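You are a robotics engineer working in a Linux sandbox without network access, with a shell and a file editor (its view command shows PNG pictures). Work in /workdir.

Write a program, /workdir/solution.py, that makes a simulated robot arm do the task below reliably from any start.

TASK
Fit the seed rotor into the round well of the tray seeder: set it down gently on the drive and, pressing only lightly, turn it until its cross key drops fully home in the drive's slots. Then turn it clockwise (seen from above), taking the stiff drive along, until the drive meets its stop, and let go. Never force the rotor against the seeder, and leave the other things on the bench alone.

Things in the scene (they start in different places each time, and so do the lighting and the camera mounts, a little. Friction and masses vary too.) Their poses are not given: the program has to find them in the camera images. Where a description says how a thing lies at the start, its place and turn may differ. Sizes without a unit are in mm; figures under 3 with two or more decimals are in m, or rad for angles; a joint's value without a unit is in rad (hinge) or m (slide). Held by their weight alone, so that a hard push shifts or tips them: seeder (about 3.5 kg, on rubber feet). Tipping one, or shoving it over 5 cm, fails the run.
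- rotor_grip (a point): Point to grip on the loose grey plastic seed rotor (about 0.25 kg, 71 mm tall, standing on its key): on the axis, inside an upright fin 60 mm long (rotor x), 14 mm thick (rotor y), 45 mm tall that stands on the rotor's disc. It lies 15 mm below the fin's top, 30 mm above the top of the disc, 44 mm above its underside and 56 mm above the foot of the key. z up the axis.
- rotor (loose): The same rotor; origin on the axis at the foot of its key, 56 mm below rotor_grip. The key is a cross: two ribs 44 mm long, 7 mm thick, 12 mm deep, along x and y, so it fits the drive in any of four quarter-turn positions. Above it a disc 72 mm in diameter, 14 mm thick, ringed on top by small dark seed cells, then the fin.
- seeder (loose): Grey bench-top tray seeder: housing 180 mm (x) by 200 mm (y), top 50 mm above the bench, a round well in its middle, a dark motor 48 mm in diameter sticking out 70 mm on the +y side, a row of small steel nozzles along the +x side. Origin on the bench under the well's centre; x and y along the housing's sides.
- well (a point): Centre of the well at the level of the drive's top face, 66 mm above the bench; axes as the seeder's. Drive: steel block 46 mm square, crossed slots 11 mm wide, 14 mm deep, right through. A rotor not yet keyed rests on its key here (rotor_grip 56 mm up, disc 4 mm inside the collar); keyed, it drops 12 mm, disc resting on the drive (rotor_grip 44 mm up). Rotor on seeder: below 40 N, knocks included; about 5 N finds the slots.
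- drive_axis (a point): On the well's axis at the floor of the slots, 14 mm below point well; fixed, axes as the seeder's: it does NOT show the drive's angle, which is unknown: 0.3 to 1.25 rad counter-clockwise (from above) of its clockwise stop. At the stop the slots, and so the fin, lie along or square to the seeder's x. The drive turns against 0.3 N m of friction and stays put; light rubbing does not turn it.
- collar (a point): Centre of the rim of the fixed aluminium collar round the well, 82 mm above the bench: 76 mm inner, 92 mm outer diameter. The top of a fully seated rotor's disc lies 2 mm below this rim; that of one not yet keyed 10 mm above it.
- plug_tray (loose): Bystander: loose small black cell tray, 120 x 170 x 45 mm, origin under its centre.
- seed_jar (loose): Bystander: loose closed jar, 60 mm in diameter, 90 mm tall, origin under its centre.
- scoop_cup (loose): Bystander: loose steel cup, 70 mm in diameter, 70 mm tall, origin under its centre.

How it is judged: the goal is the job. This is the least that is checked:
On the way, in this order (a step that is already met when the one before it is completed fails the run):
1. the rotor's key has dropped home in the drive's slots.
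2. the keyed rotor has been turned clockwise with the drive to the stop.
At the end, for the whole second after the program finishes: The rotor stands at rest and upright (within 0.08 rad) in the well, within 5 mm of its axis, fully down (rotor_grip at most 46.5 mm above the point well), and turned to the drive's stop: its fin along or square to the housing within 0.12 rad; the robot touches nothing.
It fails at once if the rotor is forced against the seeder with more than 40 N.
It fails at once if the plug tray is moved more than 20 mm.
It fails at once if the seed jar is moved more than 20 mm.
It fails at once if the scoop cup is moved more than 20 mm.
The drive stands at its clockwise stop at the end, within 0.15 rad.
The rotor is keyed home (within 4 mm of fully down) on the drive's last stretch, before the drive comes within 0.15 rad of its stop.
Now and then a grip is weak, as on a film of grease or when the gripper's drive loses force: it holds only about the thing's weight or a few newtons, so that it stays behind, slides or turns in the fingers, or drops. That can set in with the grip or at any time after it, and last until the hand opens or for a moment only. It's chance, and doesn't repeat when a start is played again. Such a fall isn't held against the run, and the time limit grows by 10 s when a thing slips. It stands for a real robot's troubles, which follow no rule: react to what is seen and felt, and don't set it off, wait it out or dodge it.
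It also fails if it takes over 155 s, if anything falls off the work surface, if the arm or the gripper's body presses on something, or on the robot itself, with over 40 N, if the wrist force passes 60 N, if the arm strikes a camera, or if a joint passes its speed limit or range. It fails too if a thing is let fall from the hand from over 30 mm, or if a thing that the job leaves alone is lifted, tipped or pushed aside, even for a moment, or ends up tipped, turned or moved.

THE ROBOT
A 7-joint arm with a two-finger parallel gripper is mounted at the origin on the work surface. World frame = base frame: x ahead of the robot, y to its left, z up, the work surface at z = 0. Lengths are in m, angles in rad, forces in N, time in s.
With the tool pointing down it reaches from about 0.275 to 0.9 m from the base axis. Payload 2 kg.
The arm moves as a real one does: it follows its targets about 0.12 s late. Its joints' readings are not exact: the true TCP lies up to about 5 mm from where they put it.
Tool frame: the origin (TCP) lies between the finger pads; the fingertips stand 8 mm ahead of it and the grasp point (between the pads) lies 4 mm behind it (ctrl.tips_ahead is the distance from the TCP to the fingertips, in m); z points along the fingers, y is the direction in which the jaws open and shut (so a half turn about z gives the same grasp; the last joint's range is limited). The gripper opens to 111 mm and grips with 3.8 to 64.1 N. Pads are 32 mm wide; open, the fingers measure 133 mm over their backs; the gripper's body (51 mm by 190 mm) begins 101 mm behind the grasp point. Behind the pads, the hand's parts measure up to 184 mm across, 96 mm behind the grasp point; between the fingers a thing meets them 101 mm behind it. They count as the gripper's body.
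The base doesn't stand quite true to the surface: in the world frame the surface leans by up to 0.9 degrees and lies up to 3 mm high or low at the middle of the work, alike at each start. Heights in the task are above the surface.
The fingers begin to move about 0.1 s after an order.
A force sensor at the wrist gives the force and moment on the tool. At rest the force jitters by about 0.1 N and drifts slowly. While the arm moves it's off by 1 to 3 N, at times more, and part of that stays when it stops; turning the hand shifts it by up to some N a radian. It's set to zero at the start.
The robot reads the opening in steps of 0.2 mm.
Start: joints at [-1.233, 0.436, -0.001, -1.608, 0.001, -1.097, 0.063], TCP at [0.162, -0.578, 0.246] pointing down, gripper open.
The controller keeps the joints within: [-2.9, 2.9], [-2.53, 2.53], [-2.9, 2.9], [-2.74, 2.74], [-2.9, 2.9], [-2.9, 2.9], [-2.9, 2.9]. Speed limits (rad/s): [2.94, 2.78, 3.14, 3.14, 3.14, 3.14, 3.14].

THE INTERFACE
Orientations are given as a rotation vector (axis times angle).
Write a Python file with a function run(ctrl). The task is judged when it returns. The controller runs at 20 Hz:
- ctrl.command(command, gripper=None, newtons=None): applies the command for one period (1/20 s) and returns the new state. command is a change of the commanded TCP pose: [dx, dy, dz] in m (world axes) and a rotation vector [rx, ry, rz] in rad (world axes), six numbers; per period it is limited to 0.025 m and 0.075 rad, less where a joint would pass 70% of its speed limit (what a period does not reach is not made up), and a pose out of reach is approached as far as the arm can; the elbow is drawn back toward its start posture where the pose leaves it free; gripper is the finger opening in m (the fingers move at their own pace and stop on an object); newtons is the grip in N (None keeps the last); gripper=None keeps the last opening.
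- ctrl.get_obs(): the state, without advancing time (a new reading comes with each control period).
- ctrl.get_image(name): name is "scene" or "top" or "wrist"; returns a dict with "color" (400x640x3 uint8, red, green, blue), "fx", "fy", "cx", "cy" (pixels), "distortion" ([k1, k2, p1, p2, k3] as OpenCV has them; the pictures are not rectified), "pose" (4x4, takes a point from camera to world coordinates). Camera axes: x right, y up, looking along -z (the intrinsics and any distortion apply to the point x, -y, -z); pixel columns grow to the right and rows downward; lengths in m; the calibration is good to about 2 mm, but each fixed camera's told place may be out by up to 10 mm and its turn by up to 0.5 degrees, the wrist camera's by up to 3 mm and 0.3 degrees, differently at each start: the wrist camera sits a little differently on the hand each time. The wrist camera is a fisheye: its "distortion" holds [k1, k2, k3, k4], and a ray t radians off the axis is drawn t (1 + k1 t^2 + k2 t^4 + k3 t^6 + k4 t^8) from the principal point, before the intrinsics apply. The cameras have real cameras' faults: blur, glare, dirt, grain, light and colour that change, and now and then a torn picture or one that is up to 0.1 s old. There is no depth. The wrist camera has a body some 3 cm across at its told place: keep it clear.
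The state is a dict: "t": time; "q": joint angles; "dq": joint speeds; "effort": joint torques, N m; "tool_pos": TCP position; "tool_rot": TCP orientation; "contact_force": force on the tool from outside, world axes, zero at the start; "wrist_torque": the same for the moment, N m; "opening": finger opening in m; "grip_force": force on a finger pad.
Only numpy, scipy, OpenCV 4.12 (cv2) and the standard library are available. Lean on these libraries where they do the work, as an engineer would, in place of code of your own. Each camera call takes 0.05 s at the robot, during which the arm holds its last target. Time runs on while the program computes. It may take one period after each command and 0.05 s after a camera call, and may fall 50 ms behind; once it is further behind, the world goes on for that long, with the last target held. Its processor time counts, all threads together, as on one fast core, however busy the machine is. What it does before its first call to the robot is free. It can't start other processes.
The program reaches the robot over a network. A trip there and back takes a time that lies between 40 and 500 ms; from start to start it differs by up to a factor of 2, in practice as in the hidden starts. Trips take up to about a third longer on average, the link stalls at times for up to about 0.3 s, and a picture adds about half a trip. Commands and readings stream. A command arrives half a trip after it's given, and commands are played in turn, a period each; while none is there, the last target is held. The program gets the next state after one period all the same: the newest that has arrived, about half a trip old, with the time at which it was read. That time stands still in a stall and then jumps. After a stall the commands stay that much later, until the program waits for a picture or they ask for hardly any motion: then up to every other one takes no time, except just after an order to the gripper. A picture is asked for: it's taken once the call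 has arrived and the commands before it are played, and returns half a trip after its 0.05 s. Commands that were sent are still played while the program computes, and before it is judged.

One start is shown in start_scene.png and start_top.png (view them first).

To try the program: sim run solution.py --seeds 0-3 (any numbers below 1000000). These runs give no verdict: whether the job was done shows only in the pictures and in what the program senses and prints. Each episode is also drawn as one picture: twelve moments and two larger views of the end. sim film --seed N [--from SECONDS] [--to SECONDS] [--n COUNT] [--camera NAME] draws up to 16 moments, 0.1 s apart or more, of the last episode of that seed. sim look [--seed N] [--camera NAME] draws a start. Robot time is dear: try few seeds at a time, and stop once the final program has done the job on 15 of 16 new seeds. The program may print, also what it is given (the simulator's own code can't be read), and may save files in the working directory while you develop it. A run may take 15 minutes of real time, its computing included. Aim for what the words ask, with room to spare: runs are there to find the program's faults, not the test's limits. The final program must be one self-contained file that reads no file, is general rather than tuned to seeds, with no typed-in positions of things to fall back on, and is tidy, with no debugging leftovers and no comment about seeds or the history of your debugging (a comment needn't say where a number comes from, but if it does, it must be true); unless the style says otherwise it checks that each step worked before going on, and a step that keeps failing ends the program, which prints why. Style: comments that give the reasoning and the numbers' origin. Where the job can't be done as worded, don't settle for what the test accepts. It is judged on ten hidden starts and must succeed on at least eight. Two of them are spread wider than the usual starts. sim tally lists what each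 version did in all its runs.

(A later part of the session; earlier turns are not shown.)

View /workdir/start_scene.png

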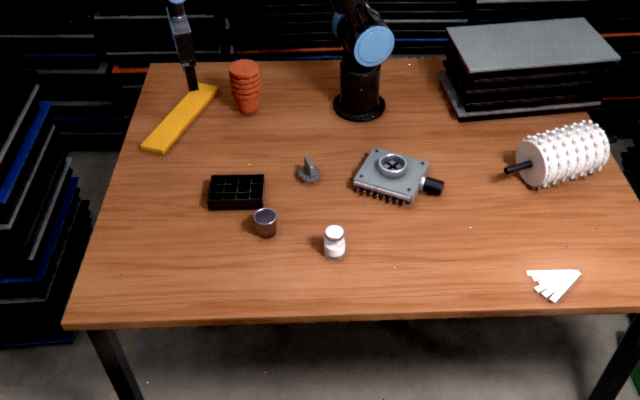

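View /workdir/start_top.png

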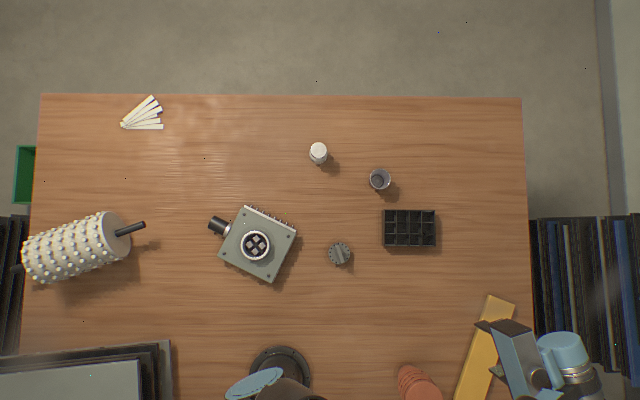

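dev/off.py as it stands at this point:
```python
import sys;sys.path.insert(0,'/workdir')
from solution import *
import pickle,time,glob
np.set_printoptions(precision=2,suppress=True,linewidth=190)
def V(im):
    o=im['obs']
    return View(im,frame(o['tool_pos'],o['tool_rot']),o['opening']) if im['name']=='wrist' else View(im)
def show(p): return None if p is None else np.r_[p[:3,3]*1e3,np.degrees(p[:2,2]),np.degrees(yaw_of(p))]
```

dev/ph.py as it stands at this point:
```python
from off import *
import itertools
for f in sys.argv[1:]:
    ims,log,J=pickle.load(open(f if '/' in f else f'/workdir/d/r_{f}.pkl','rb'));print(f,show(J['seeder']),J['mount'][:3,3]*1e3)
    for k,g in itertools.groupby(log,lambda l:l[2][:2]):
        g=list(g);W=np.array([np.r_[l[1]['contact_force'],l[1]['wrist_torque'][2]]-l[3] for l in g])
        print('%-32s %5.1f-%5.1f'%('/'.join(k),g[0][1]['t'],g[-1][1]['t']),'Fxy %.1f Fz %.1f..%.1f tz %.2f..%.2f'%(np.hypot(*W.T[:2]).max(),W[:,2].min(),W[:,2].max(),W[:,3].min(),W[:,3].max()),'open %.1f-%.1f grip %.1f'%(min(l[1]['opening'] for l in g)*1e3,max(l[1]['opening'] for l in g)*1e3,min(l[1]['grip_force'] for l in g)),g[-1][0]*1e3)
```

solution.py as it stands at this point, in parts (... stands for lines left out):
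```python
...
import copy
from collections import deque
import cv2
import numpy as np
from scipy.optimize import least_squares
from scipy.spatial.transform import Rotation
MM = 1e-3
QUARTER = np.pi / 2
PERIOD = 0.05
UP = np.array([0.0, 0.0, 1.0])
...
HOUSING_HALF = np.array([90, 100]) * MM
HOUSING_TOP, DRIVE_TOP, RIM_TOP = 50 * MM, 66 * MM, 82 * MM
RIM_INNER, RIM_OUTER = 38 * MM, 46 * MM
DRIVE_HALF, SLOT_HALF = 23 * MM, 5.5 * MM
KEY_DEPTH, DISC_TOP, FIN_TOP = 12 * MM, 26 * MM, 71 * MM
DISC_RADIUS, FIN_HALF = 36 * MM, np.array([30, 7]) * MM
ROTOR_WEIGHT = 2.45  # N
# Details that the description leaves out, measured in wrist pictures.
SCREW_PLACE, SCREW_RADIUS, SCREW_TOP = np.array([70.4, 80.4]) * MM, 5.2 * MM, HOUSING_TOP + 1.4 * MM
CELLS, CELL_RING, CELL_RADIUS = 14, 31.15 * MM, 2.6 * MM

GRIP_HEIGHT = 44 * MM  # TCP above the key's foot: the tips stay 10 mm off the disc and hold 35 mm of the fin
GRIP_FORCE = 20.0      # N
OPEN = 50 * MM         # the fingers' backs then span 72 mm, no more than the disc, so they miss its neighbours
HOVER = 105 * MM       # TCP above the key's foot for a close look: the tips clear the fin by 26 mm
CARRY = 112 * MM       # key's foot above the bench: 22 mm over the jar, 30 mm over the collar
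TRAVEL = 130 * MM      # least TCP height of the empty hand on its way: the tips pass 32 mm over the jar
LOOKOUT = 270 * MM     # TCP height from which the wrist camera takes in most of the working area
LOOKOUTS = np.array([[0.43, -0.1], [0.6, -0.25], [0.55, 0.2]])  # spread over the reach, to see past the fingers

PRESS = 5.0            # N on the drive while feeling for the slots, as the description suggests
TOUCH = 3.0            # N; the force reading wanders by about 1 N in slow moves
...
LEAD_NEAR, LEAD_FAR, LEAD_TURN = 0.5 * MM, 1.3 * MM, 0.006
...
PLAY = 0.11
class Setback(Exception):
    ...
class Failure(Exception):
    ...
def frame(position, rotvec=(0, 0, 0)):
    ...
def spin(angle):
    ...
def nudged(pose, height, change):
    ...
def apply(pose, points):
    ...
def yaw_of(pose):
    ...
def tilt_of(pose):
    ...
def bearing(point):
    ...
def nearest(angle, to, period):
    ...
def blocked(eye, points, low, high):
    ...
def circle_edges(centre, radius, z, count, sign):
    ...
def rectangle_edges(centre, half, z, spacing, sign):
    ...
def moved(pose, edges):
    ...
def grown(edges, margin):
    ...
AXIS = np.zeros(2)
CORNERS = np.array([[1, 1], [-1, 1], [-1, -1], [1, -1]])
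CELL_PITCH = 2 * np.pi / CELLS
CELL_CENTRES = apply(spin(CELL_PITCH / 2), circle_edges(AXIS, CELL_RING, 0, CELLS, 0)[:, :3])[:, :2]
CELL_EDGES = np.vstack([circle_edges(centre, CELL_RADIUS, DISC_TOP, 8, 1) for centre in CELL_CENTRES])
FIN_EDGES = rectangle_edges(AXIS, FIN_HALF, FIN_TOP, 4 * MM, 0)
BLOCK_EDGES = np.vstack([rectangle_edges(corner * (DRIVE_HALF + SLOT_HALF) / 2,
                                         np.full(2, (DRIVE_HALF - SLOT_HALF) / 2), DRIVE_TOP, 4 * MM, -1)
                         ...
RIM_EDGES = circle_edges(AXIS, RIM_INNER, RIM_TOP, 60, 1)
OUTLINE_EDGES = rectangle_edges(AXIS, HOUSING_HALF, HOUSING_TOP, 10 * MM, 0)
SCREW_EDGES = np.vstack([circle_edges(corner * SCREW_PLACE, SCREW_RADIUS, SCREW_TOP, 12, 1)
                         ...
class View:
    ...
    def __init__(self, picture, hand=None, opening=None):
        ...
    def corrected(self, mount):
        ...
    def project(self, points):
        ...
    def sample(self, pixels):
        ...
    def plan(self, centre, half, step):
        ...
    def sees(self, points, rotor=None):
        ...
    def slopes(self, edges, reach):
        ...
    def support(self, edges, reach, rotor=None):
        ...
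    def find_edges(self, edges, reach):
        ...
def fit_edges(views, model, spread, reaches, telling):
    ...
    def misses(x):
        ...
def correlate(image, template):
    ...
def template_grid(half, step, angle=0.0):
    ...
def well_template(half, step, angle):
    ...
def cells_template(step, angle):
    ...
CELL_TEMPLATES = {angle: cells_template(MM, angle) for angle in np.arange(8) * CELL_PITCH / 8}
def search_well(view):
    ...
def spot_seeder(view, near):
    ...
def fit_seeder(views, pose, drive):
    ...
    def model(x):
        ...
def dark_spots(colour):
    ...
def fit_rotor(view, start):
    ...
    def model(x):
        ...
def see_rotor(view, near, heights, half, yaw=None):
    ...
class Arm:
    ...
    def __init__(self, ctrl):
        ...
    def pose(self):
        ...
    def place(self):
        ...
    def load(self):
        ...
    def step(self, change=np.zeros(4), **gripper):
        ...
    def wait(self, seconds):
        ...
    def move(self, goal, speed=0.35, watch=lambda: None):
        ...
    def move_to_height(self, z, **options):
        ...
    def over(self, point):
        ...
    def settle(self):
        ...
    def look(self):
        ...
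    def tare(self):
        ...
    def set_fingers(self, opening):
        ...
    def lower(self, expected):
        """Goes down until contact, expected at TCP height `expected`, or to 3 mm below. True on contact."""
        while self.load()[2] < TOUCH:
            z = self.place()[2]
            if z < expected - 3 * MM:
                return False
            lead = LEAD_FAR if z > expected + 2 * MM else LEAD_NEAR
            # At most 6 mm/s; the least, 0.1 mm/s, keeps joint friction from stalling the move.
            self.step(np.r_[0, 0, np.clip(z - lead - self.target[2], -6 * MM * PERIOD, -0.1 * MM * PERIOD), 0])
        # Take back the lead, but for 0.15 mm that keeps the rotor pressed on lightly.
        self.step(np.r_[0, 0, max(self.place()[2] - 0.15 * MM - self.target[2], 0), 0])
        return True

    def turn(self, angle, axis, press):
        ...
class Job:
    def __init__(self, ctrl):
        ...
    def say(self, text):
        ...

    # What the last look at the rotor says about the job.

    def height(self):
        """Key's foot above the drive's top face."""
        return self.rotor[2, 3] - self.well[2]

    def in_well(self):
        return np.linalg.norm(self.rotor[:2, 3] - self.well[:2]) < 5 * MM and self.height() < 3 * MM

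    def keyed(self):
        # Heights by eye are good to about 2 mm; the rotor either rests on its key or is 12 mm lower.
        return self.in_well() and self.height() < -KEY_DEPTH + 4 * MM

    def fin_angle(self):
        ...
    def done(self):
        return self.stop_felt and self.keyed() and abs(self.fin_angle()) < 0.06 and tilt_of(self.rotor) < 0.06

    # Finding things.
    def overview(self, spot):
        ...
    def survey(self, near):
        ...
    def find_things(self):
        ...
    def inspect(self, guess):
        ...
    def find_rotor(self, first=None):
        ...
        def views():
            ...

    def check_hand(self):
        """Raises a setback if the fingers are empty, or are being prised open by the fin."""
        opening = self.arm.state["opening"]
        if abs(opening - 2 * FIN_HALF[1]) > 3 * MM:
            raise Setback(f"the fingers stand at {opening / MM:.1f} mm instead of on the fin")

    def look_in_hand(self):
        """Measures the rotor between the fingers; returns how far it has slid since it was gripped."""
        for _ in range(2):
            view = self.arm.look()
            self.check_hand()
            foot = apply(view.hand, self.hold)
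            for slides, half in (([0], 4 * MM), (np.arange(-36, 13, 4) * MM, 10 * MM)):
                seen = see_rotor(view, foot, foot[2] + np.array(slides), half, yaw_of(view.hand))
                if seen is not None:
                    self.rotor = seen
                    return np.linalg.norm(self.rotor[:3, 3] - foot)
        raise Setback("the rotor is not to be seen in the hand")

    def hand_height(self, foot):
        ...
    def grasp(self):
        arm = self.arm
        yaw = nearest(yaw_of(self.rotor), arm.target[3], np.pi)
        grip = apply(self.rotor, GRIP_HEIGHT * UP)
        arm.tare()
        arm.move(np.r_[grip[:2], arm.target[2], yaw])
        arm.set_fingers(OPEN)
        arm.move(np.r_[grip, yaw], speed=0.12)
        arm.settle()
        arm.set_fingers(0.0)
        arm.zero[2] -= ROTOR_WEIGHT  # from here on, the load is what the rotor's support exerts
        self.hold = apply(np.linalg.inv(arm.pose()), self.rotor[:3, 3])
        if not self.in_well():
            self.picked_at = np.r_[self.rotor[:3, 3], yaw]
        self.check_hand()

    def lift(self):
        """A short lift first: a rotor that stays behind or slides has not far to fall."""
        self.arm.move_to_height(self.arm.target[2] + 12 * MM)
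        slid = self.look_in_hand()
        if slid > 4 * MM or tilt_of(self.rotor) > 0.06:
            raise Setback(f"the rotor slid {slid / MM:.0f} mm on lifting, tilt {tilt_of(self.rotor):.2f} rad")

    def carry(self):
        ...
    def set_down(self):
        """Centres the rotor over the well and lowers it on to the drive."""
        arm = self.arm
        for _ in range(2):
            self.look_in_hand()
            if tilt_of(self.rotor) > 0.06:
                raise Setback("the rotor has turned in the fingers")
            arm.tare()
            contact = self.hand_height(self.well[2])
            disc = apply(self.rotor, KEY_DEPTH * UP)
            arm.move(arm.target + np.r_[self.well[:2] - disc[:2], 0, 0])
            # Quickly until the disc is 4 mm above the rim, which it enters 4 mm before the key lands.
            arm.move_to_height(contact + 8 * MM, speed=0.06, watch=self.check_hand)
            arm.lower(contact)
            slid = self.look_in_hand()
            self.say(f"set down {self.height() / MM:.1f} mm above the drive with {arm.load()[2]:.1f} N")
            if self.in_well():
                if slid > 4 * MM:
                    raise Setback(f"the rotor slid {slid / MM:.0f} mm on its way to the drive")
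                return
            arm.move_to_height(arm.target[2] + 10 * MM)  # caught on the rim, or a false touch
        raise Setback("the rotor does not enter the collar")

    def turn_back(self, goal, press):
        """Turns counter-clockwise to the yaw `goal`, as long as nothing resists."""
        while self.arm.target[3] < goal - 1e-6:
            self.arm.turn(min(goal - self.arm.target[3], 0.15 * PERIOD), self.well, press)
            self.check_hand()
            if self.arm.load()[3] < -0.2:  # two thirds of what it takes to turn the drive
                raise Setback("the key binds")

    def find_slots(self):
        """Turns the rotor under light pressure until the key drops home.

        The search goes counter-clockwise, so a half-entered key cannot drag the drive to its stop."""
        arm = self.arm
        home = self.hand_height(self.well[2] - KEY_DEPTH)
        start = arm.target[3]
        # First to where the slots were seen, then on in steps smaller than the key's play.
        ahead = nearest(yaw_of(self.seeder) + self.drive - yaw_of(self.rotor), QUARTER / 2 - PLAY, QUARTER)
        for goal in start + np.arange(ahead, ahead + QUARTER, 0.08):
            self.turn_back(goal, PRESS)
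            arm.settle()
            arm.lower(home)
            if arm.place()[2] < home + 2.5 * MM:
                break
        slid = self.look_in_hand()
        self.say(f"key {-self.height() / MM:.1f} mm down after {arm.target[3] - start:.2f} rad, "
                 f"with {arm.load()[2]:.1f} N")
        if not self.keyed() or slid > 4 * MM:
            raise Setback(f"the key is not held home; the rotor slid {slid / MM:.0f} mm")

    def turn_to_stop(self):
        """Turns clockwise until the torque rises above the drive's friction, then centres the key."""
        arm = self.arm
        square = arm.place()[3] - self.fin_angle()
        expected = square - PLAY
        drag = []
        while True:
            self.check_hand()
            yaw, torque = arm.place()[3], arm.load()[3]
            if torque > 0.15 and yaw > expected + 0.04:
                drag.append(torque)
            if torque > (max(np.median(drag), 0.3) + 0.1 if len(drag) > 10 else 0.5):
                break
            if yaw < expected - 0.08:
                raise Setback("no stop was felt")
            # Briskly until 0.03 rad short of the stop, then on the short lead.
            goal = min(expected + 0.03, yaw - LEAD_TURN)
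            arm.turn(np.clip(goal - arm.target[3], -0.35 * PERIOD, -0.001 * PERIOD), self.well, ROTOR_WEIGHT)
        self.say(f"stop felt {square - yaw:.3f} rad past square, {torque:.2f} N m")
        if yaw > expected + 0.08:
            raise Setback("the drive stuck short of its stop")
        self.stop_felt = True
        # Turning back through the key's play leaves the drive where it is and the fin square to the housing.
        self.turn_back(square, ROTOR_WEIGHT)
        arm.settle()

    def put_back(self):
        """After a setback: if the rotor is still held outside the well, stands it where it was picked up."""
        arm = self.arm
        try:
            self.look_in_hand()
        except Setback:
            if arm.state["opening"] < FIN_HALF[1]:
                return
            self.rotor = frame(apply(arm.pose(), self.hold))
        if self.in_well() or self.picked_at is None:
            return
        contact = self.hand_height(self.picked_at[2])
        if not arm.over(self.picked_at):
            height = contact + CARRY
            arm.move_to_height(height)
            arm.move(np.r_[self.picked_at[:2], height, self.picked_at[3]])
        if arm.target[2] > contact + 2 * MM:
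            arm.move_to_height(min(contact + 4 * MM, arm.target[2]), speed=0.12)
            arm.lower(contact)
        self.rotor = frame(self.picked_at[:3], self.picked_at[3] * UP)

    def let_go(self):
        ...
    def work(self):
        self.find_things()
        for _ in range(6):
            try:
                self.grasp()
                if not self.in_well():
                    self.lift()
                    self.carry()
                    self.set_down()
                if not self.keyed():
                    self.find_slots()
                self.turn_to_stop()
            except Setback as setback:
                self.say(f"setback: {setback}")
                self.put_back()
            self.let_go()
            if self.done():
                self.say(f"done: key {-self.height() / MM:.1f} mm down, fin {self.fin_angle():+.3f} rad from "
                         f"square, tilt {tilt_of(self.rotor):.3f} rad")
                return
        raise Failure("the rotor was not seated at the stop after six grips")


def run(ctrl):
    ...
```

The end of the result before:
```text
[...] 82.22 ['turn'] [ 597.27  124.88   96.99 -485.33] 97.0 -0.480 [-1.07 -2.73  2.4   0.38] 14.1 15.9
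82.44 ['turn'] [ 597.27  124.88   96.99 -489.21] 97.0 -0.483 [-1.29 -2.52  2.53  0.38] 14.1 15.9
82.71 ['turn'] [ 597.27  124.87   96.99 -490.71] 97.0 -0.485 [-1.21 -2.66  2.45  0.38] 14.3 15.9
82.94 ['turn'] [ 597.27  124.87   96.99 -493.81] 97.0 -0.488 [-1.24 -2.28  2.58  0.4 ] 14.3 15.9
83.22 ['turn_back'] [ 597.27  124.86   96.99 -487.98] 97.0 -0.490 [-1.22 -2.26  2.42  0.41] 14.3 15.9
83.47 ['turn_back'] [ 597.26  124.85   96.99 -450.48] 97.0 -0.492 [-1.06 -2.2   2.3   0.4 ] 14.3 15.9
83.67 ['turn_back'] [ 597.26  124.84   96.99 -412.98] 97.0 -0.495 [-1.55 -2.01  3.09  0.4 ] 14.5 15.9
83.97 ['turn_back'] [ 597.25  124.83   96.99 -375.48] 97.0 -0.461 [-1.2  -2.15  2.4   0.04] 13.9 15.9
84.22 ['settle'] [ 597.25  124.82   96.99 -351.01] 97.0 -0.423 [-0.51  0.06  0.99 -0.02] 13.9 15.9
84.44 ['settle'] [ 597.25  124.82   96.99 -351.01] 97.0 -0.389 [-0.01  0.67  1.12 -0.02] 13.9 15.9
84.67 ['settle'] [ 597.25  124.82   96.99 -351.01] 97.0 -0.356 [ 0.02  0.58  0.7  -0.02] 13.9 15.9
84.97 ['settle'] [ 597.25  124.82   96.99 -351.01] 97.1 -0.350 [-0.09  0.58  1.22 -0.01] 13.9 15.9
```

```bash
cd /workdir; python3 - <<'E'
s=open('solution.py').read()
def rep(a,b):
    global s
    assert s.count(a)==1,(s.count(a),a); s=s.replace(a,b)
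def between(a,b,new):
    global s
    i=s.index(a); j=s.index(b,i); s=s[:i]+new+s[j:]
rep("GRIP_FORCE = 20.0      # N\n","""# Measured: the fin prises the fingers open at about 0.025 N m per N of grip. So this grip turns the drive with
# room to spare, yet gives way near 0.7 N m, which is some 32 N on the key's 22 mm ribs.
GRIP_FORCE = 28.0
""")
rep("""        # Take back the lead, but for 0.15 mm that keeps the rotor pressed on lightly.
        self.step(np.r_[0, 0, max(self.place()[2] - 0.15 * MM - self.target[2], 0), 0])
""","""        self.step(np.r_[0, 0, max(self.place()[2] - self.target[2], 0), 0])  # takes back the lead
""")
rep("""        return np.linalg.norm(self.rotor[:2, 3] - self.well[:2]) < 5 * MM and self.height() < 3 * MM
""","""        offset = np.linalg.norm(self.rotor[:2, 3] - self.well[:2])
        return offset < 5 * MM and self.height() < 3 * MM and self.upright()
""")
rep("""    def in_well(self):""","""    def upright(self):
        return tilt_of(self.rotor) < 0.06  # the bench leans by up to 0.016 rad, and the eye errs by as much

    def in_well(self):""")
rep(" and tilt_of(self.rotor) < 0.06\n\n    # Finding","\n\n    # Finding")
rep("if slid > 4 * MM or tilt_of(self.rotor) > 0.06:","self.check_grip()\n        if slid > 4 * MM or not self.upright():")
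rep("            if tilt_of(self.rotor) > 0.06:\n","            if not self.upright():\n")
rep("""    def look_in_hand(self):""",'''    def check_grip(self):
        """For when the rotor can be let go on the spot: a grip that has lost its force is not worth keeping."""
        self.check_hand()
        if self.arm.state["grip_force"] < 0.4 * GRIP_FORCE:
            raise Setback(f"the grip has fallen to {self.arm.state['grip_force']:.1f} N")

    def look_in_hand(self):''')
rep("""        if not self.in_well():
            self.picked_at =""","""        if self.upright() and not self.in_well():
            self.picked_at =""")
rep("""self.well, press)
            self.check_hand()""","""self.well, press)
            self.check_grip()""")
rep("""        while True:
            self.check_hand()""","""        # The disc need not rub on the drive while they turn.
        arm.step(np.r_[0, 0, 0.4 * MM, 0])
        while True:
            self.check_grip()""")
between("        for goal in start + np.arange(ahead","    def turn_to_stop",'''        for goal in start + np.arange(ahead, ahead + QUARTER, 0.08):
            self.turn_back(goal, PRESS)
            arm.settle()
            arm.lower(home)
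            slid = self.look_in_hand()
            self.say(f"key {-self.height() / MM:.1f} mm down after {goal - start:.2f} rad, "
                     f"with {arm.load()[2]:.1f} N")
            if slid > 4 * MM:
                raise Setback(f"the rotor slid {slid / MM:.0f} mm in the fingers")
            if self.keyed():
                return
        raise Setback("the key found no slot in a quarter turn")

''')
rep("""        # Heights by eye are good to about 2 mm; the rotor either rests on its key or is 12 mm lower.
        return self.in_well() and self.height() < -KEY_DEPTH + 4 * MM""","""        return self.in_well() and self.height() < -KEY_DEPTH + 2.5 * MM  # heights by eye scatter by 1 mm""")
rep("""        contact = self.hand_height(self.picked_at[2])
""","""        contact = self.hand_height(self.picked_at[2] + 22 * MM * tilt_of(self.rotor))  # a rib's end lands first
""")
open('solution.py','w').write(s)
E
mk(){ (cat solution.py dev/rec.py; echo "FAULTS=$2"; cat dev/fault.py) > dev/$1.py; }
mk fc "[('set_down','look_in_hand',16,'drop',8)]"
cat > dev/near.py <<'E'
_c2=_Rec.command
def _near(s,c,**k):
    if s.log and s.log[-1][2][:2]==['carry','move'] and not hasattr(s,'once') and np.linalg.norm(s.job.arm.target[:2]-s.job.well[:2])<DIST:
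        s.once=1;s.f=[('carry','move',1,'drop',8)];s.n=0
    return _c2(s,c,**k)
_Rec.command=_near
E
mk fd "[]"; (echo DIST=.03; cat dev/near.py) >> dev/fd.py;  mk fe "[]"; (echo DIST=.085; cat dev/near.py) >> dev/fe.py
sim run dev/fc.py --seeds 14; sim run dev/fd.py --seeds 15-16; sim run dev/fe.py --seeds 17-18
```

```text
seed 14: ran (120.07 s, 0.82 s of it while the program computed)
  peaks (forces smoothed over 0.04 s; joint_speed as a share of its limit): {'wrist_N': 11.79, 'joint_speed': 0.45}
  printed:
      16.7 s  well at [671. 140.  68.] mm, drive 0.64 rad from its stop, fit 0.99
      21.6 s  rotor at [ 452. -271.    1.] mm
    INJECT ('set_down', 'look_in_hand', 16, 'drop', 8) 31.9167
      33.8 s  setback: the fingers stand at 0.4 mm instead of on the fin
      43.8 s  rotor at [668. 141.  68.] mm
      99.9 s  key 10.8 mm down after 1.35 rad, with 3.1 N
     108.9 s  stop felt 0.106 rad past square, 0.40 N m
     118.3 s  done: key 12.3 mm down, fin -0.000 rad from square, tilt 0.010 rad
    d/r_69235605.pkl
seed 14 drawn, picture: /workdir/pics/film_15_14.png
1 run
seed 15: ran (55.88 s, 1.84 s of it while the program computed)
  peaks (forces smoothed over 0.04 s; joint_speed as a share of its limit): {'wrist_N': 4.97, 'joint_speed': 0.35}
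  printed:
      17.4 s  well at [519. 228.  67.] mm, drive 0.70 rad from its stop, fit 0.98
      22.3 s  rotor at [ 547. -233.    3.] mm
    INJECT ('carry', 'move', 1, 'drop', 8) 31.8667
      34.3 s  setback: the fingers stand at 0.4 mm instead of on the fin
      53.8 s  giving up: no upright rotor was found
    d/r_96146146.pkl
seed 16: ran (53.31 s, 1.58 s of it while the program computed)
  peaks (forces smoothed over 0.04 s; joint_speed as a share of its limit): {'wrist_N': 5.44, 'joint_speed': 0.49}
  printed:
      16.3 s  well at [672.  82.  69.] mm, drive 0.66 rad from its stop, fit 0.98
      20.7 s  rotor at [ 496. -149.    2.] mm
    INJECT ('carry', 'move', 1, 'drop', 8) 29.6833
      32.2 s  setback: the fingers stand at 0.4 mm instead of on the fin
      51.4 s  giving up: no upright rotor was found
    d/r_60735598.pkl
seed 15 drawn, picture: /workdir/pics/film_17_15.png
seed 16 drawn, picture: /workdir/pics/film_17_16.png
2 run
seed 17: ran (56.73 s, 1.75 s of it while the program computed)
  peaks (forces smoothed over 0.04 s; joint_speed as a share of its limit): {'wrist_N': 5.32, 'joint_speed': 0.35}
  printed:
      17.0 s  well at [609. 179.  69.] mm, drive 1.04 rad from its stop, fit 0.99
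      21.6 s  rotor at [ 426. -157.    1.] mm
    INJECT ('carry', 'move', 1, 'drop', 8) 31.4583
      34.7 s  setback: the fingers stand at 0.4 mm instead of on the fin
      54.8 s  giving up: no upright rotor was found
    d/r_64564465.pkl
seed 18: ran (53.27 s, 1.58 s of it while the program computed)
  peaks (forces smoothed over 0.04 s; joint_speed as a share of its limit): {'wrist_N': 6.03, 'joint_speed': 0.36}
  printed:
      16.6 s  well at [573. 156.  68.] mm, drive 0.33 rad from its stop, fit 0.96
      20.9 s  rotor at [ 440. -235.    1.] mm
    INJECT ('carry', 'move', 1, 'drop', 8) 29.45
      32.3 s  setback: the fingers stand at 0.4 mm instead of on the fin
      51.4 s  giving up: no upright rotor was found
    d/r_59031072.pkl
seed 17 drawn, picture: /workdir/pics/film_19_17.png
seed 18 drawn, picture: /workdir/pics/film_19_18.png
2 run
```

```bash
cd /workdir/dev; python3 -c "
from off import *
out=[]
for f in (96146146,60735598,64564465,59031072):
    ims,log,J=pickle.load(open(f'/workdir/d/r_{f}.pkl','rb'));print([ (round(i['obs']['t']),log[i['k']-1][2][:2]) for i in ims[7:]])
    out.append(np.hstack([cv2.resize(ims[i]['color'][50:330,130:510,::-1],None,fx=2,fy=2) for i in (-5,-4)]))
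cv2.imwrite('../m.png',np.vstack(out))"; python3 ph.py 69235605 | tail -32
```

View /workdir/m.png

```text
[(34, ['set_down', 'look_in_hand']), (36, ['put_back', 'look_in_hand']), (40, ['let_go', 'find_rotor']), (45, ['let_go', 'find_rotor']), (49, ['let_go', 'find_rotor']), (54, ['let_go', 'find_rotor'])]
[(32, ['set_down', 'look_in_hand']), (34, ['put_back', 'look_in_hand']), (38, ['let_go', 'find_rotor']), (42, ['let_go', 'find_rotor']), (46, ['let_go', 'find_rotor']), (51, ['let_go', 'find_rotor'])]
[(35, ['set_down', 'look_in_hand']), (36, ['put_back', 'look_in_hand']), (41, ['let_go', 'find_rotor']), (45, ['let_go', 'find_rotor']), (50, ['let_go', 'find_rotor']), (55, ['let_go', 'find_rotor'])]
[(32, ['set_down', 'look_in_hand']), (34, ['put_back', 'look_in_hand']), (39, ['let_go', 'find_rotor']), (43, ['let_go', 'find_rotor']), (46, ['let_go', 'find_rotor']), (51, ['let_go', 'find_rotor'])]
find_things/<genexpr>              5.6- 16.7 Fxy 2.1 Fz -1.8..0.9 tz -0.03..0.03 open 111.2-111.2 grip 0.0 [ 673.    139.    130.   -571.01]
find_things/find_rotor            16.9- 21.6 Fxy 1.8 Fz -1.8..0.8 tz -0.02..0.01 open 111.2-111.2 grip 0.0 [ 453.35 -271.48  104.9   662.92]
grasp/move                        21.7- 21.9 Fxy 0.2 Fz -0.3..0.5 tz -0.00..0.00 open 111.2-111.2 grip 0.0 [ 452.25 -271.02  105.18  666.64]
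grasp/set_fingers                 21.9- 23.1 Fxy 0.4 Fz -0.2..0.3 tz -0.01..0.00 open 49.9-111.2 grip 0.0 [ 452.25 -271.02  105.18  666.64]
grasp/move                        23.1- 23.9 Fxy 0.5 Fz -0.1..0.8 tz -0.00..0.01 open 49.9-49.9 grip 0.0 [ 452.25 -271.02   44.75  666.64]
grasp/settle                      23.9- 25.0 Fxy 0.8 Fz -0.8..1.2 tz -0.01..0.01 open 49.9-49.9 grip 0.0 [ 452.25 -271.02   44.75  666.64]
grasp/set_fingers                 25.0- 26.0 Fxy 0.8 Fz -0.3..4.0 tz -0.00..0.01 open 13.9-49.9 grip 0.0 [ 452.25 -271.02   44.75  666.64]
lift/move_to_height               26.1- 26.3 Fxy 0.7 Fz 4.6..5.3 tz -0.00..0.01 open 13.9-13.9 grip 27.9 [ 452.25 -271.02   56.75  666.64]
lift/look_in_hand                 26.3- 28.4 Fxy 1.1 Fz -1.9..6.6 tz -0.01..0.01 open 13.9-13.9 grip 27.9 [ 452.25 -271.02   56.75  666.64]
carry/move_to_height              28.4- 29.2 Fxy 0.4 Fz -1.9..-0.8 tz -0.01..0.01 open 13.9-13.9 grip 27.9 [ 452.25 -271.02  158.16  666.64]
carry/move                        29.2- 31.2 Fxy 2.1 Fz -3.2..0.7 tz -0.01..0.01 open 13.9-13.9 grip 27.9 [670.84 139.99 158.16 746.08]
set_down/look_in_hand             31.3- 33.8 Fxy 1.4 Fz -1.7..2.1 tz -0.00..0.02 open 0.4-13.9 grip 0.0 [670.84 139.99 158.16 746.08]
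put_back/look_in_hand             33.8- 35.2 Fxy 0.6 Fz 1.7..2.1 tz -0.01..0.01 open 0.4-0.4 grip 0.0 [670.84 139.99 158.16 746.08]
let_go/set_fingers                35.3- 36.4 Fxy 0.5 Fz 2.0..2.6 tz -0.01..0.01 open 0.4-49.9 grip 0.0 [670.84 139.99 158.16 746.08]
let_go/move_to_height             36.4- 37.0 Fxy 0.4 Fz 1.9..2.4 tz -0.00..0.01 open 49.9-49.9 grip 0.0 [670.84 139.99 219.16 746.08]
let_go/find_rotor                 37.0- 43.8 Fxy 1.2 Fz 1.0..3.9 tz -0.01..0.02 open 49.9-49.9 grip 0.0 [ 668.2   140.93  171.66 1214.33]
grasp/move                        43.8- 44.0 Fxy 0.3 Fz -0.1..0.2 tz -0.01..0.00 open 49.9-49.9 grip 0.0 [ 668.04  140.36  171.64 1212.54]
grasp/set_fingers                 44.0- 44.2 Fxy 0.2 Fz -0.1..0.1 tz -0.00..-0.00 open 49.9-49.9 grip 0.0 [ 668.04  140.36  171.64 1212.54]
grasp/move                        44.3- 45.1 Fxy 0.6 Fz -0.2..0.9 tz -0.02..0.01 open 49.9-49.9 grip 0.0 [ 668.04  140.36  111.58 1212.54]
grasp/settle                      45.2- 46.3 Fxy 0.8 Fz -1.0..0.7 tz -0.01..0.00 open 49.9-49.9 grip 0.0 [ 668.04  140.36  111.58 1212.54]
grasp/set_fingers                 46.3- 47.4 Fxy 3.5 Fz -0.3..2.1 tz -0.11..0.01 open 13.9-49.9 grip 0.0 [ 668.04  140.36  111.58 1212.54]
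find_slots/turn_back              47.5- 56.4 Fxy 3.1 Fz 3.6..13.9 tz -0.11..-0.01 open 13.9-13.9 grip 27.8 [ 669.86  137.32  112.95 2566.88]
find_slots/settle                 56.5- 57.4 Fxy 5.7 Fz -2.2..3.3 tz -0.06..-0.03 open 13.9-13.9 grip 27.9 [ 669.86  137.32  112.95 2566.88]
find_slots/lower                  57.5- 98.4 Fxy 6.2 Fz -2.1..3.4 tz -0.09..0.00 open 13.9-13.9 grip 27.9 [ 669.86  137.32  100.95 2566.88]
find_slots/look_in_hand           98.5- 99.9 Fxy 5.4 Fz 2.9..3.5 tz -0.09..-0.08 open 13.9-13.9 grip 27.9 [ 669.86  137.32  100.95 2566.88]
turn_to_stop                      99.9- 99.9 Fxy 5.2 Fz 3.1..3.1 tz -0.08..-0.08 open 13.9-13.9 grip 27.9 [ 669.86  137.32  101.35 2566.88]
turn_to_stop/turn                100.0-108.9 Fxy 9.2 Fz -2.9..3.3 tz -0.09..0.41 open 13.9-13.9 grip 27.9 [ 669.01  139.13  101.1  1806.07]
turn_to_stop/turn_back           109.0-109.7 Fxy 5.3 Fz 0.3..3.1 tz 0.12..0.48 open 13.9-13.9 grip 27.9 [ 669.16  138.96  101.1  1917.42]
turn_to_stop/settle              109.7-110.7 Fxy 5.6 Fz -1.7..1.1 tz 0.01..0.11 open 13.9-13.9 grip 27.9 [ 669.16  138.96  101.1  1917.42]
let_go/set_fingers               110.8-111.8 Fxy 4.2 Fz -1.7..2.4 tz -0.01..0.02 open 13.9-49.9 grip 0.0 [ 669.16  138.96  101.1  1917.42]
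let_go/move_to_height            111.9-112.4 Fxy 0.5 Fz 2.1..2.5 tz -0.01..0.01 open 49.9-49.9 grip 0.0 [ 669.16  138.96  162.1  1917.42]
let_go/inspect                   112.5-118.3 Fxy 1.2 Fz 0.9..3.0 tz -0.02..0.01 open 49.9-49.9 grip 0.0 [  669.16   138.96   162.38 -1224.17]
```

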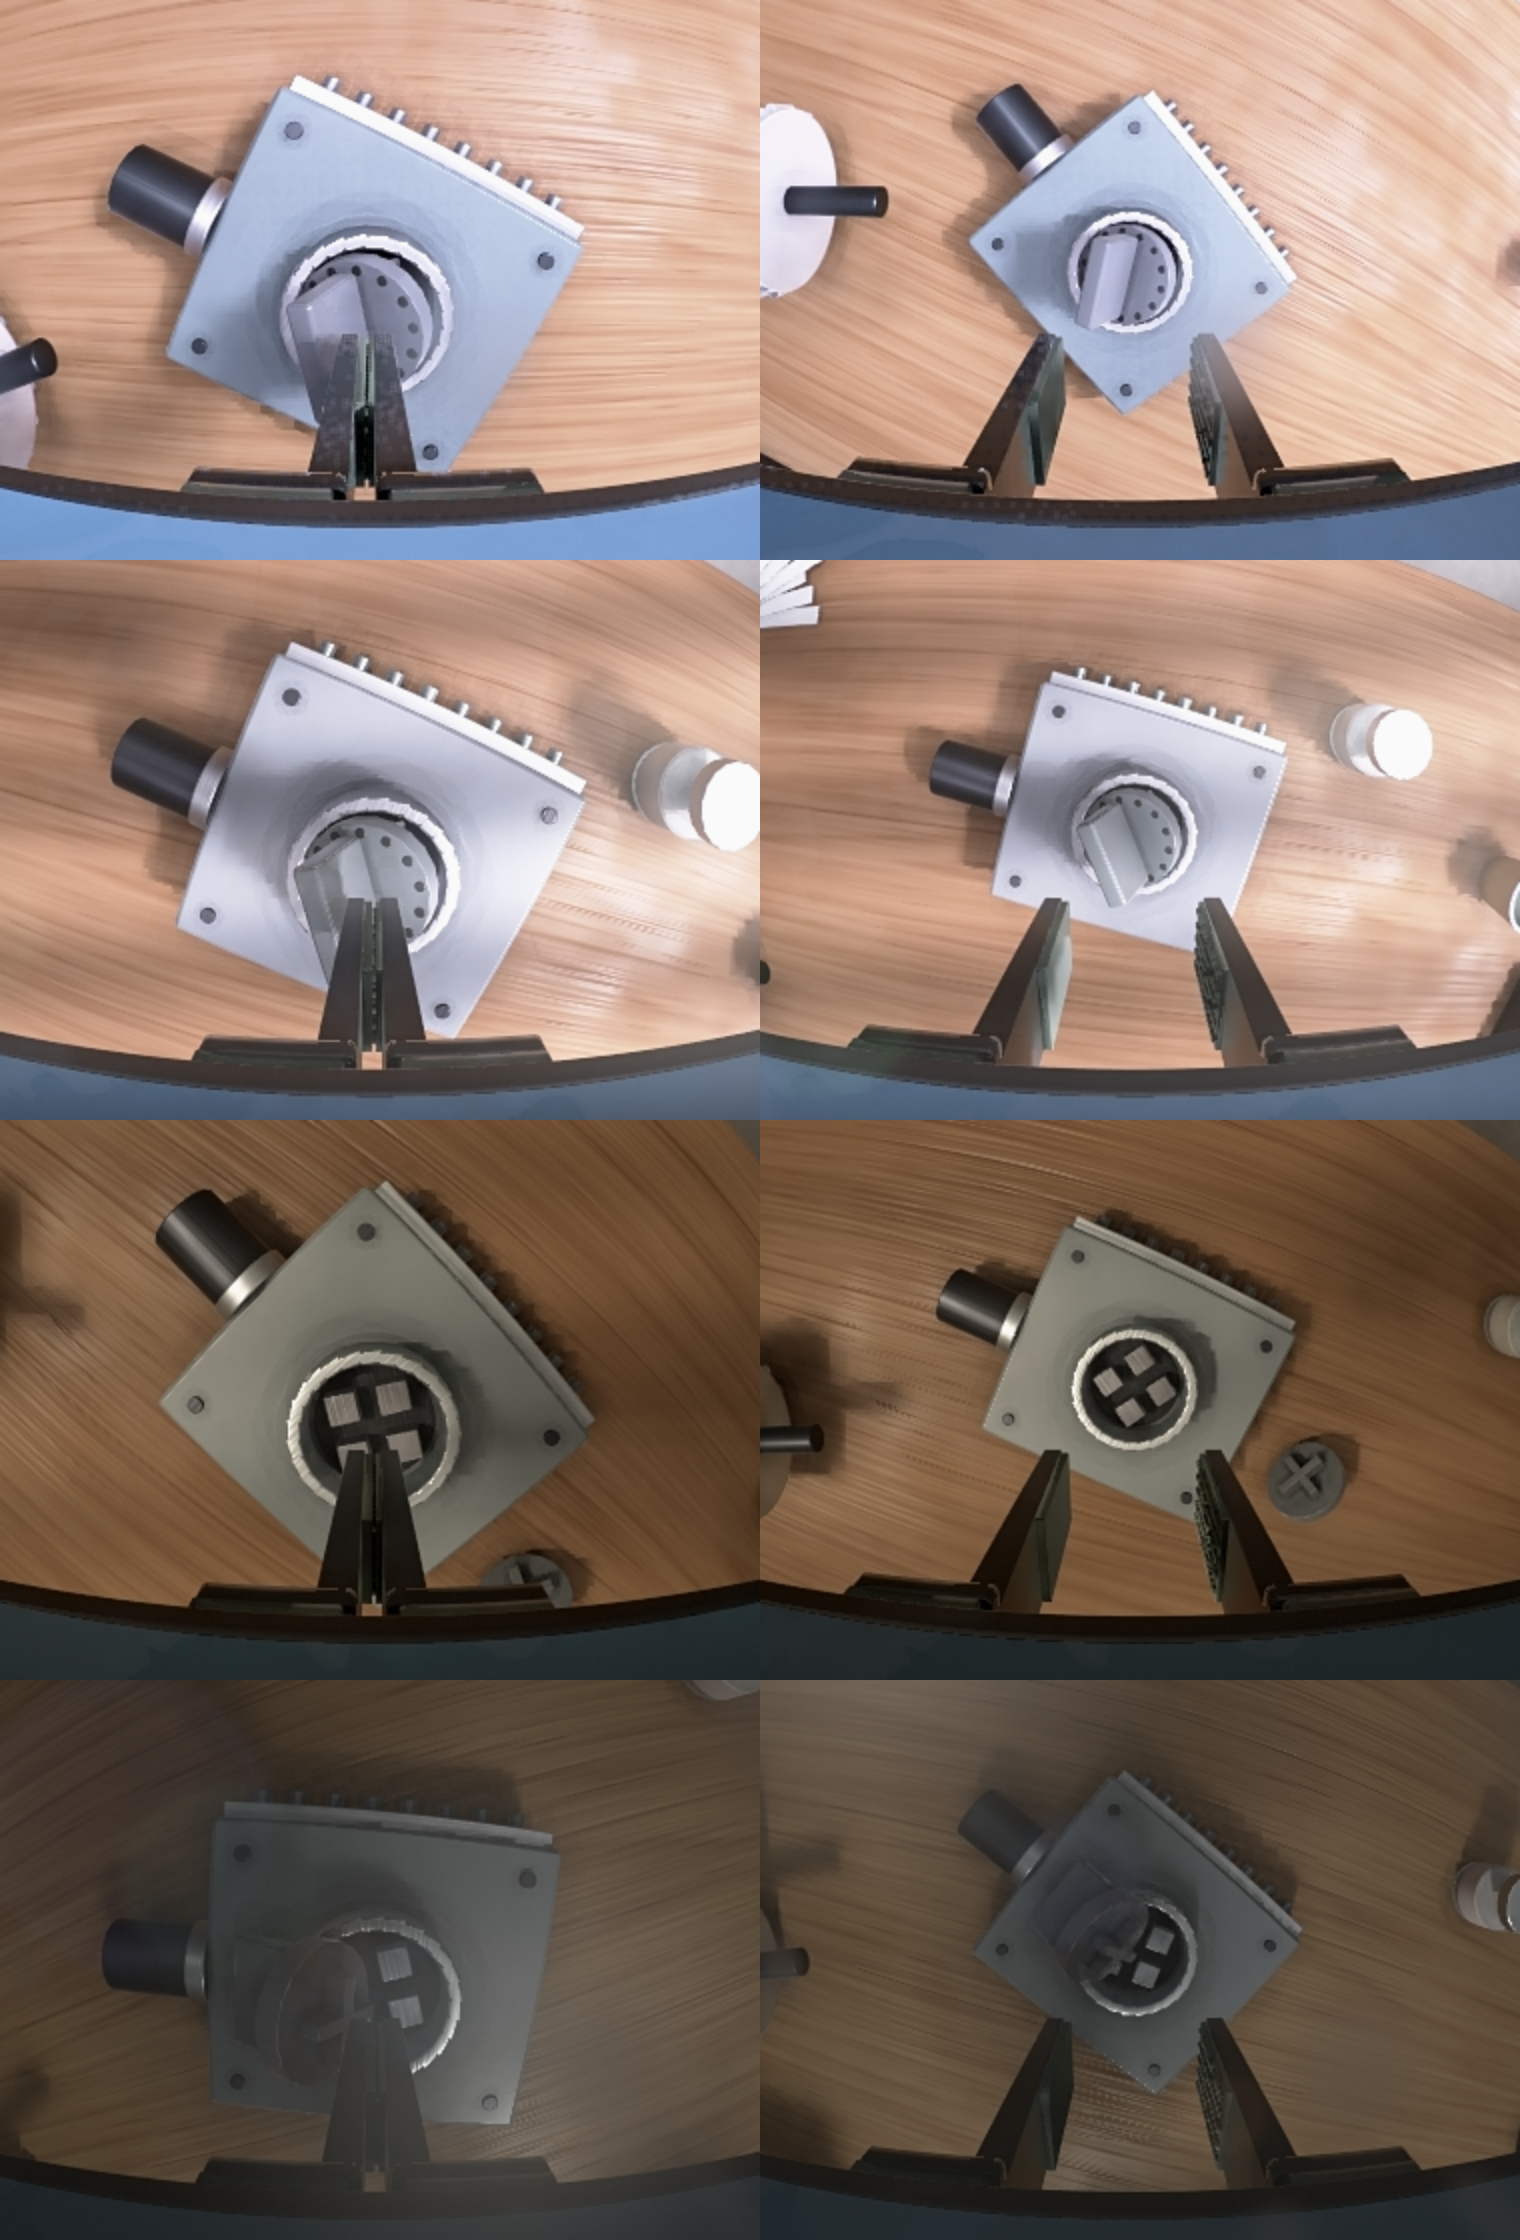

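```bash
cd /workdir/dev; python3 -c "
from off import *
ims,log,J=pickle.load(open('/workdir/d/r_69235605.pkl','rb'))
for l in log[::25]:
    o=l[1]
    if 44<o['t']<72: print('%.2f'%o['t'],l[2][1:2],l[0]*1e3,o['tool_pos']*1e3-l[0][:3]*1e3,'%.3f'%(yaw_of(frame(o['tool_pos'],o['tool_rot']))),np.r_[o['contact_force'],o['wrist_torque'][2]]-l[3],o['q'])
"
```

```text
44.09 ['set_fingers'] [ 668.04  140.36  171.64 1212.54] [0.14 0.58 0.  ] 1.214 [-0.13 -0.08  0.1  -0.  ] [ 0.18  0.62  0.14 -1.49 -0.09 -1.04 -0.88]
45.42 ['settle'] [ 668.04  140.36  111.58 1212.54] [ 0.04 -0.1  31.85] 1.212 [-0.08 -0.4   0.39 -0.  ] [ 0.2   0.65  0.1  -1.51 -0.07 -0.99 -0.89]
46.69 ['set_fingers'] [ 668.04  140.36  111.58 1212.54] [ 0.11 -0.06  0.34] 1.212 [ 0.03 -0.07 -0.3  -0.01] [ 0.21  0.69  0.08 -1.52 -0.06 -0.93 -0.9 ]
47.93 ['turn_back'] [ 668.02  140.15  111.55 1287.54] [0.11 0.12 0.13] 1.212 [-0.09  0.08  3.95 -0.02] [ 0.22  0.69  0.06 -1.52 -0.05 -0.93 -0.91]
49.19 ['turn_back'] [ 668.04  139.63  111.71 1475.04] [ 0.48 -0.07  0.26] 1.370 [-0.96 -0.1  12.51 -0.03] [ 0.21  0.69  0.09 -1.52 -0.07 -0.93 -1.05]
50.37 ['turn_back'] [ 668.15  139.11  112.02 1662.54] [0.15 0.19 0.16] 1.544 [-2.45 -0.13 13.34 -0.07] [ 0.2   0.69  0.1  -1.53 -0.08 -0.93 -1.22]
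51.62 ['turn_back'] [ 668.35  138.62  112.3  1850.04] [0.13 0.25 0.01] 1.733 [-1.87 -0.4  11.64 -0.06] [ 0.19  0.68  0.12 -1.53 -0.09 -0.93 -1.4 ]
52.93 ['turn_back'] [ 668.65  138.18  112.53 2037.54] [ 0.21  0.2  -0.12] 1.929 [-1.34 -0.52 10.4  -0.06] [ 0.18  0.68  0.12 -1.53 -0.1  -0.93 -1.59]
54.13 ['turn_back'] [ 669.02  137.8   112.71 2225.04] [ 0.21  0.22 -0.24] 2.109 [-1.93 -0.22  9.42 -0.06] [ 0.18  0.68  0.13 -1.53 -0.1  -0.93 -1.77]
55.45 ['turn_back'] [ 669.46  137.5   112.86 2412.54] [ 0.12  0.42 -0.38] 2.307 [-1.43  0.52  8.48 -0.06] [ 0.18  0.68  0.13 -1.53 -0.1  -0.93 -1.97]
56.65 ['settle'] [ 669.86  137.32  112.95 2566.88] [-0.23  0.62 -0.33] 2.487 [ 1.32  2.43  1.5  -0.05] [ 0.17  0.68  0.14 -1.54 -0.1  -0.93 -2.15]
57.94 ['lower'] [ 669.86  137.32  112.3  2566.88] [0.34 0.05 1.54] 2.567 [ 1.86  4.93  0.33 -0.03] [ 0.19  0.68  0.11 -1.53 -0.09 -0.93 -2.24]
59.19 ['lower'] [ 669.86  137.32  111.84 2566.88] [0.29 0.08 1.25] 2.568 [ 2.78  5.06  0.76 -0.01] [ 0.2   0.69  0.09 -1.52 -0.07 -0.93 -2.26]
60.44 ['lower'] [ 669.86  137.32  111.45 2566.88] [0.3  0.09 1.3 ] 2.567 [ 2.64  4.86  0.85 -0.02] [ 0.21  0.69  0.07 -1.52 -0.05 -0.93 -2.27]
61.68 ['lower'] [ 669.86  137.32  111.01 2566.88] [0.3  0.1  1.27] 2.567 [ 2.65  4.99  1.15 -0.01] [ 0.22  0.69  0.06 -1.51 -0.05 -0.93 -2.27]
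62.85 ['lower'] [ 669.86  137.32  110.64 2566.88] [0.3 0.1 1.3] 2.567 [ 2.95  4.81  1.03 -0.01] [ 0.23  0.7   0.05 -1.51 -0.04 -0.93 -2.28]
64.17 ['lower'] [ 669.86  137.32  110.16 2566.88] [0.31 0.11 1.3 ] 2.567 [ 2.85  5.06  1.12 -0.01] [ 0.23  0.7   0.05 -1.51 -0.04 -0.93 -2.28]
65.40 ['lower'] [ 669.86  137.32  109.79 2566.88] [0.33 0.11 1.26] 2.567 [ 2.61  4.64  0.8  -0.02] [ 0.23  0.7   0.05 -1.51 -0.04 -0.93 -2.28]
66.68 ['lower'] [ 669.86  137.32  109.38 2566.88] [0.34 0.12 1.29] 2.567 [ 2.89  4.87  1.23 -0.03] [ 0.23  0.7   0.04 -1.51 -0.04 -0.93 -2.28]
67.93 ['lower'] [ 669.86  137.32  108.93 2566.88] [0.35 0.12 1.28] 2.567 [ 2.55  5.02  1.01 -0.05] [ 0.23  0.7   0.04 -1.51 -0.03 -0.93 -2.28]
69.17 ['lower'] [ 669.86  137.32  108.55 2566.88] [0.37 0.13 1.28] 2.567 [ 2.82  4.7   0.79 -0.06] [ 0.23  0.7   0.04 -1.51 -0.03 -0.93 -2.28]
70.44 ['lower'] [ 669.86  137.32  108.27 2566.88] [0.39 0.13 1.28] 2.567 [ 2.7   4.55  0.86 -0.07] [ 0.23  0.7   0.04 -1.51 -0.03 -0.93 -2.28]
71.66 ['lower'] [ 669.86  137.32  107.99 2566.88] [0.42 0.13 1.31] 2.567 [ 2.67  4.69  0.76 -0.07] [ 0.23  0.7   0.04 -1.51 -0.03 -0.93 -2.28]
```

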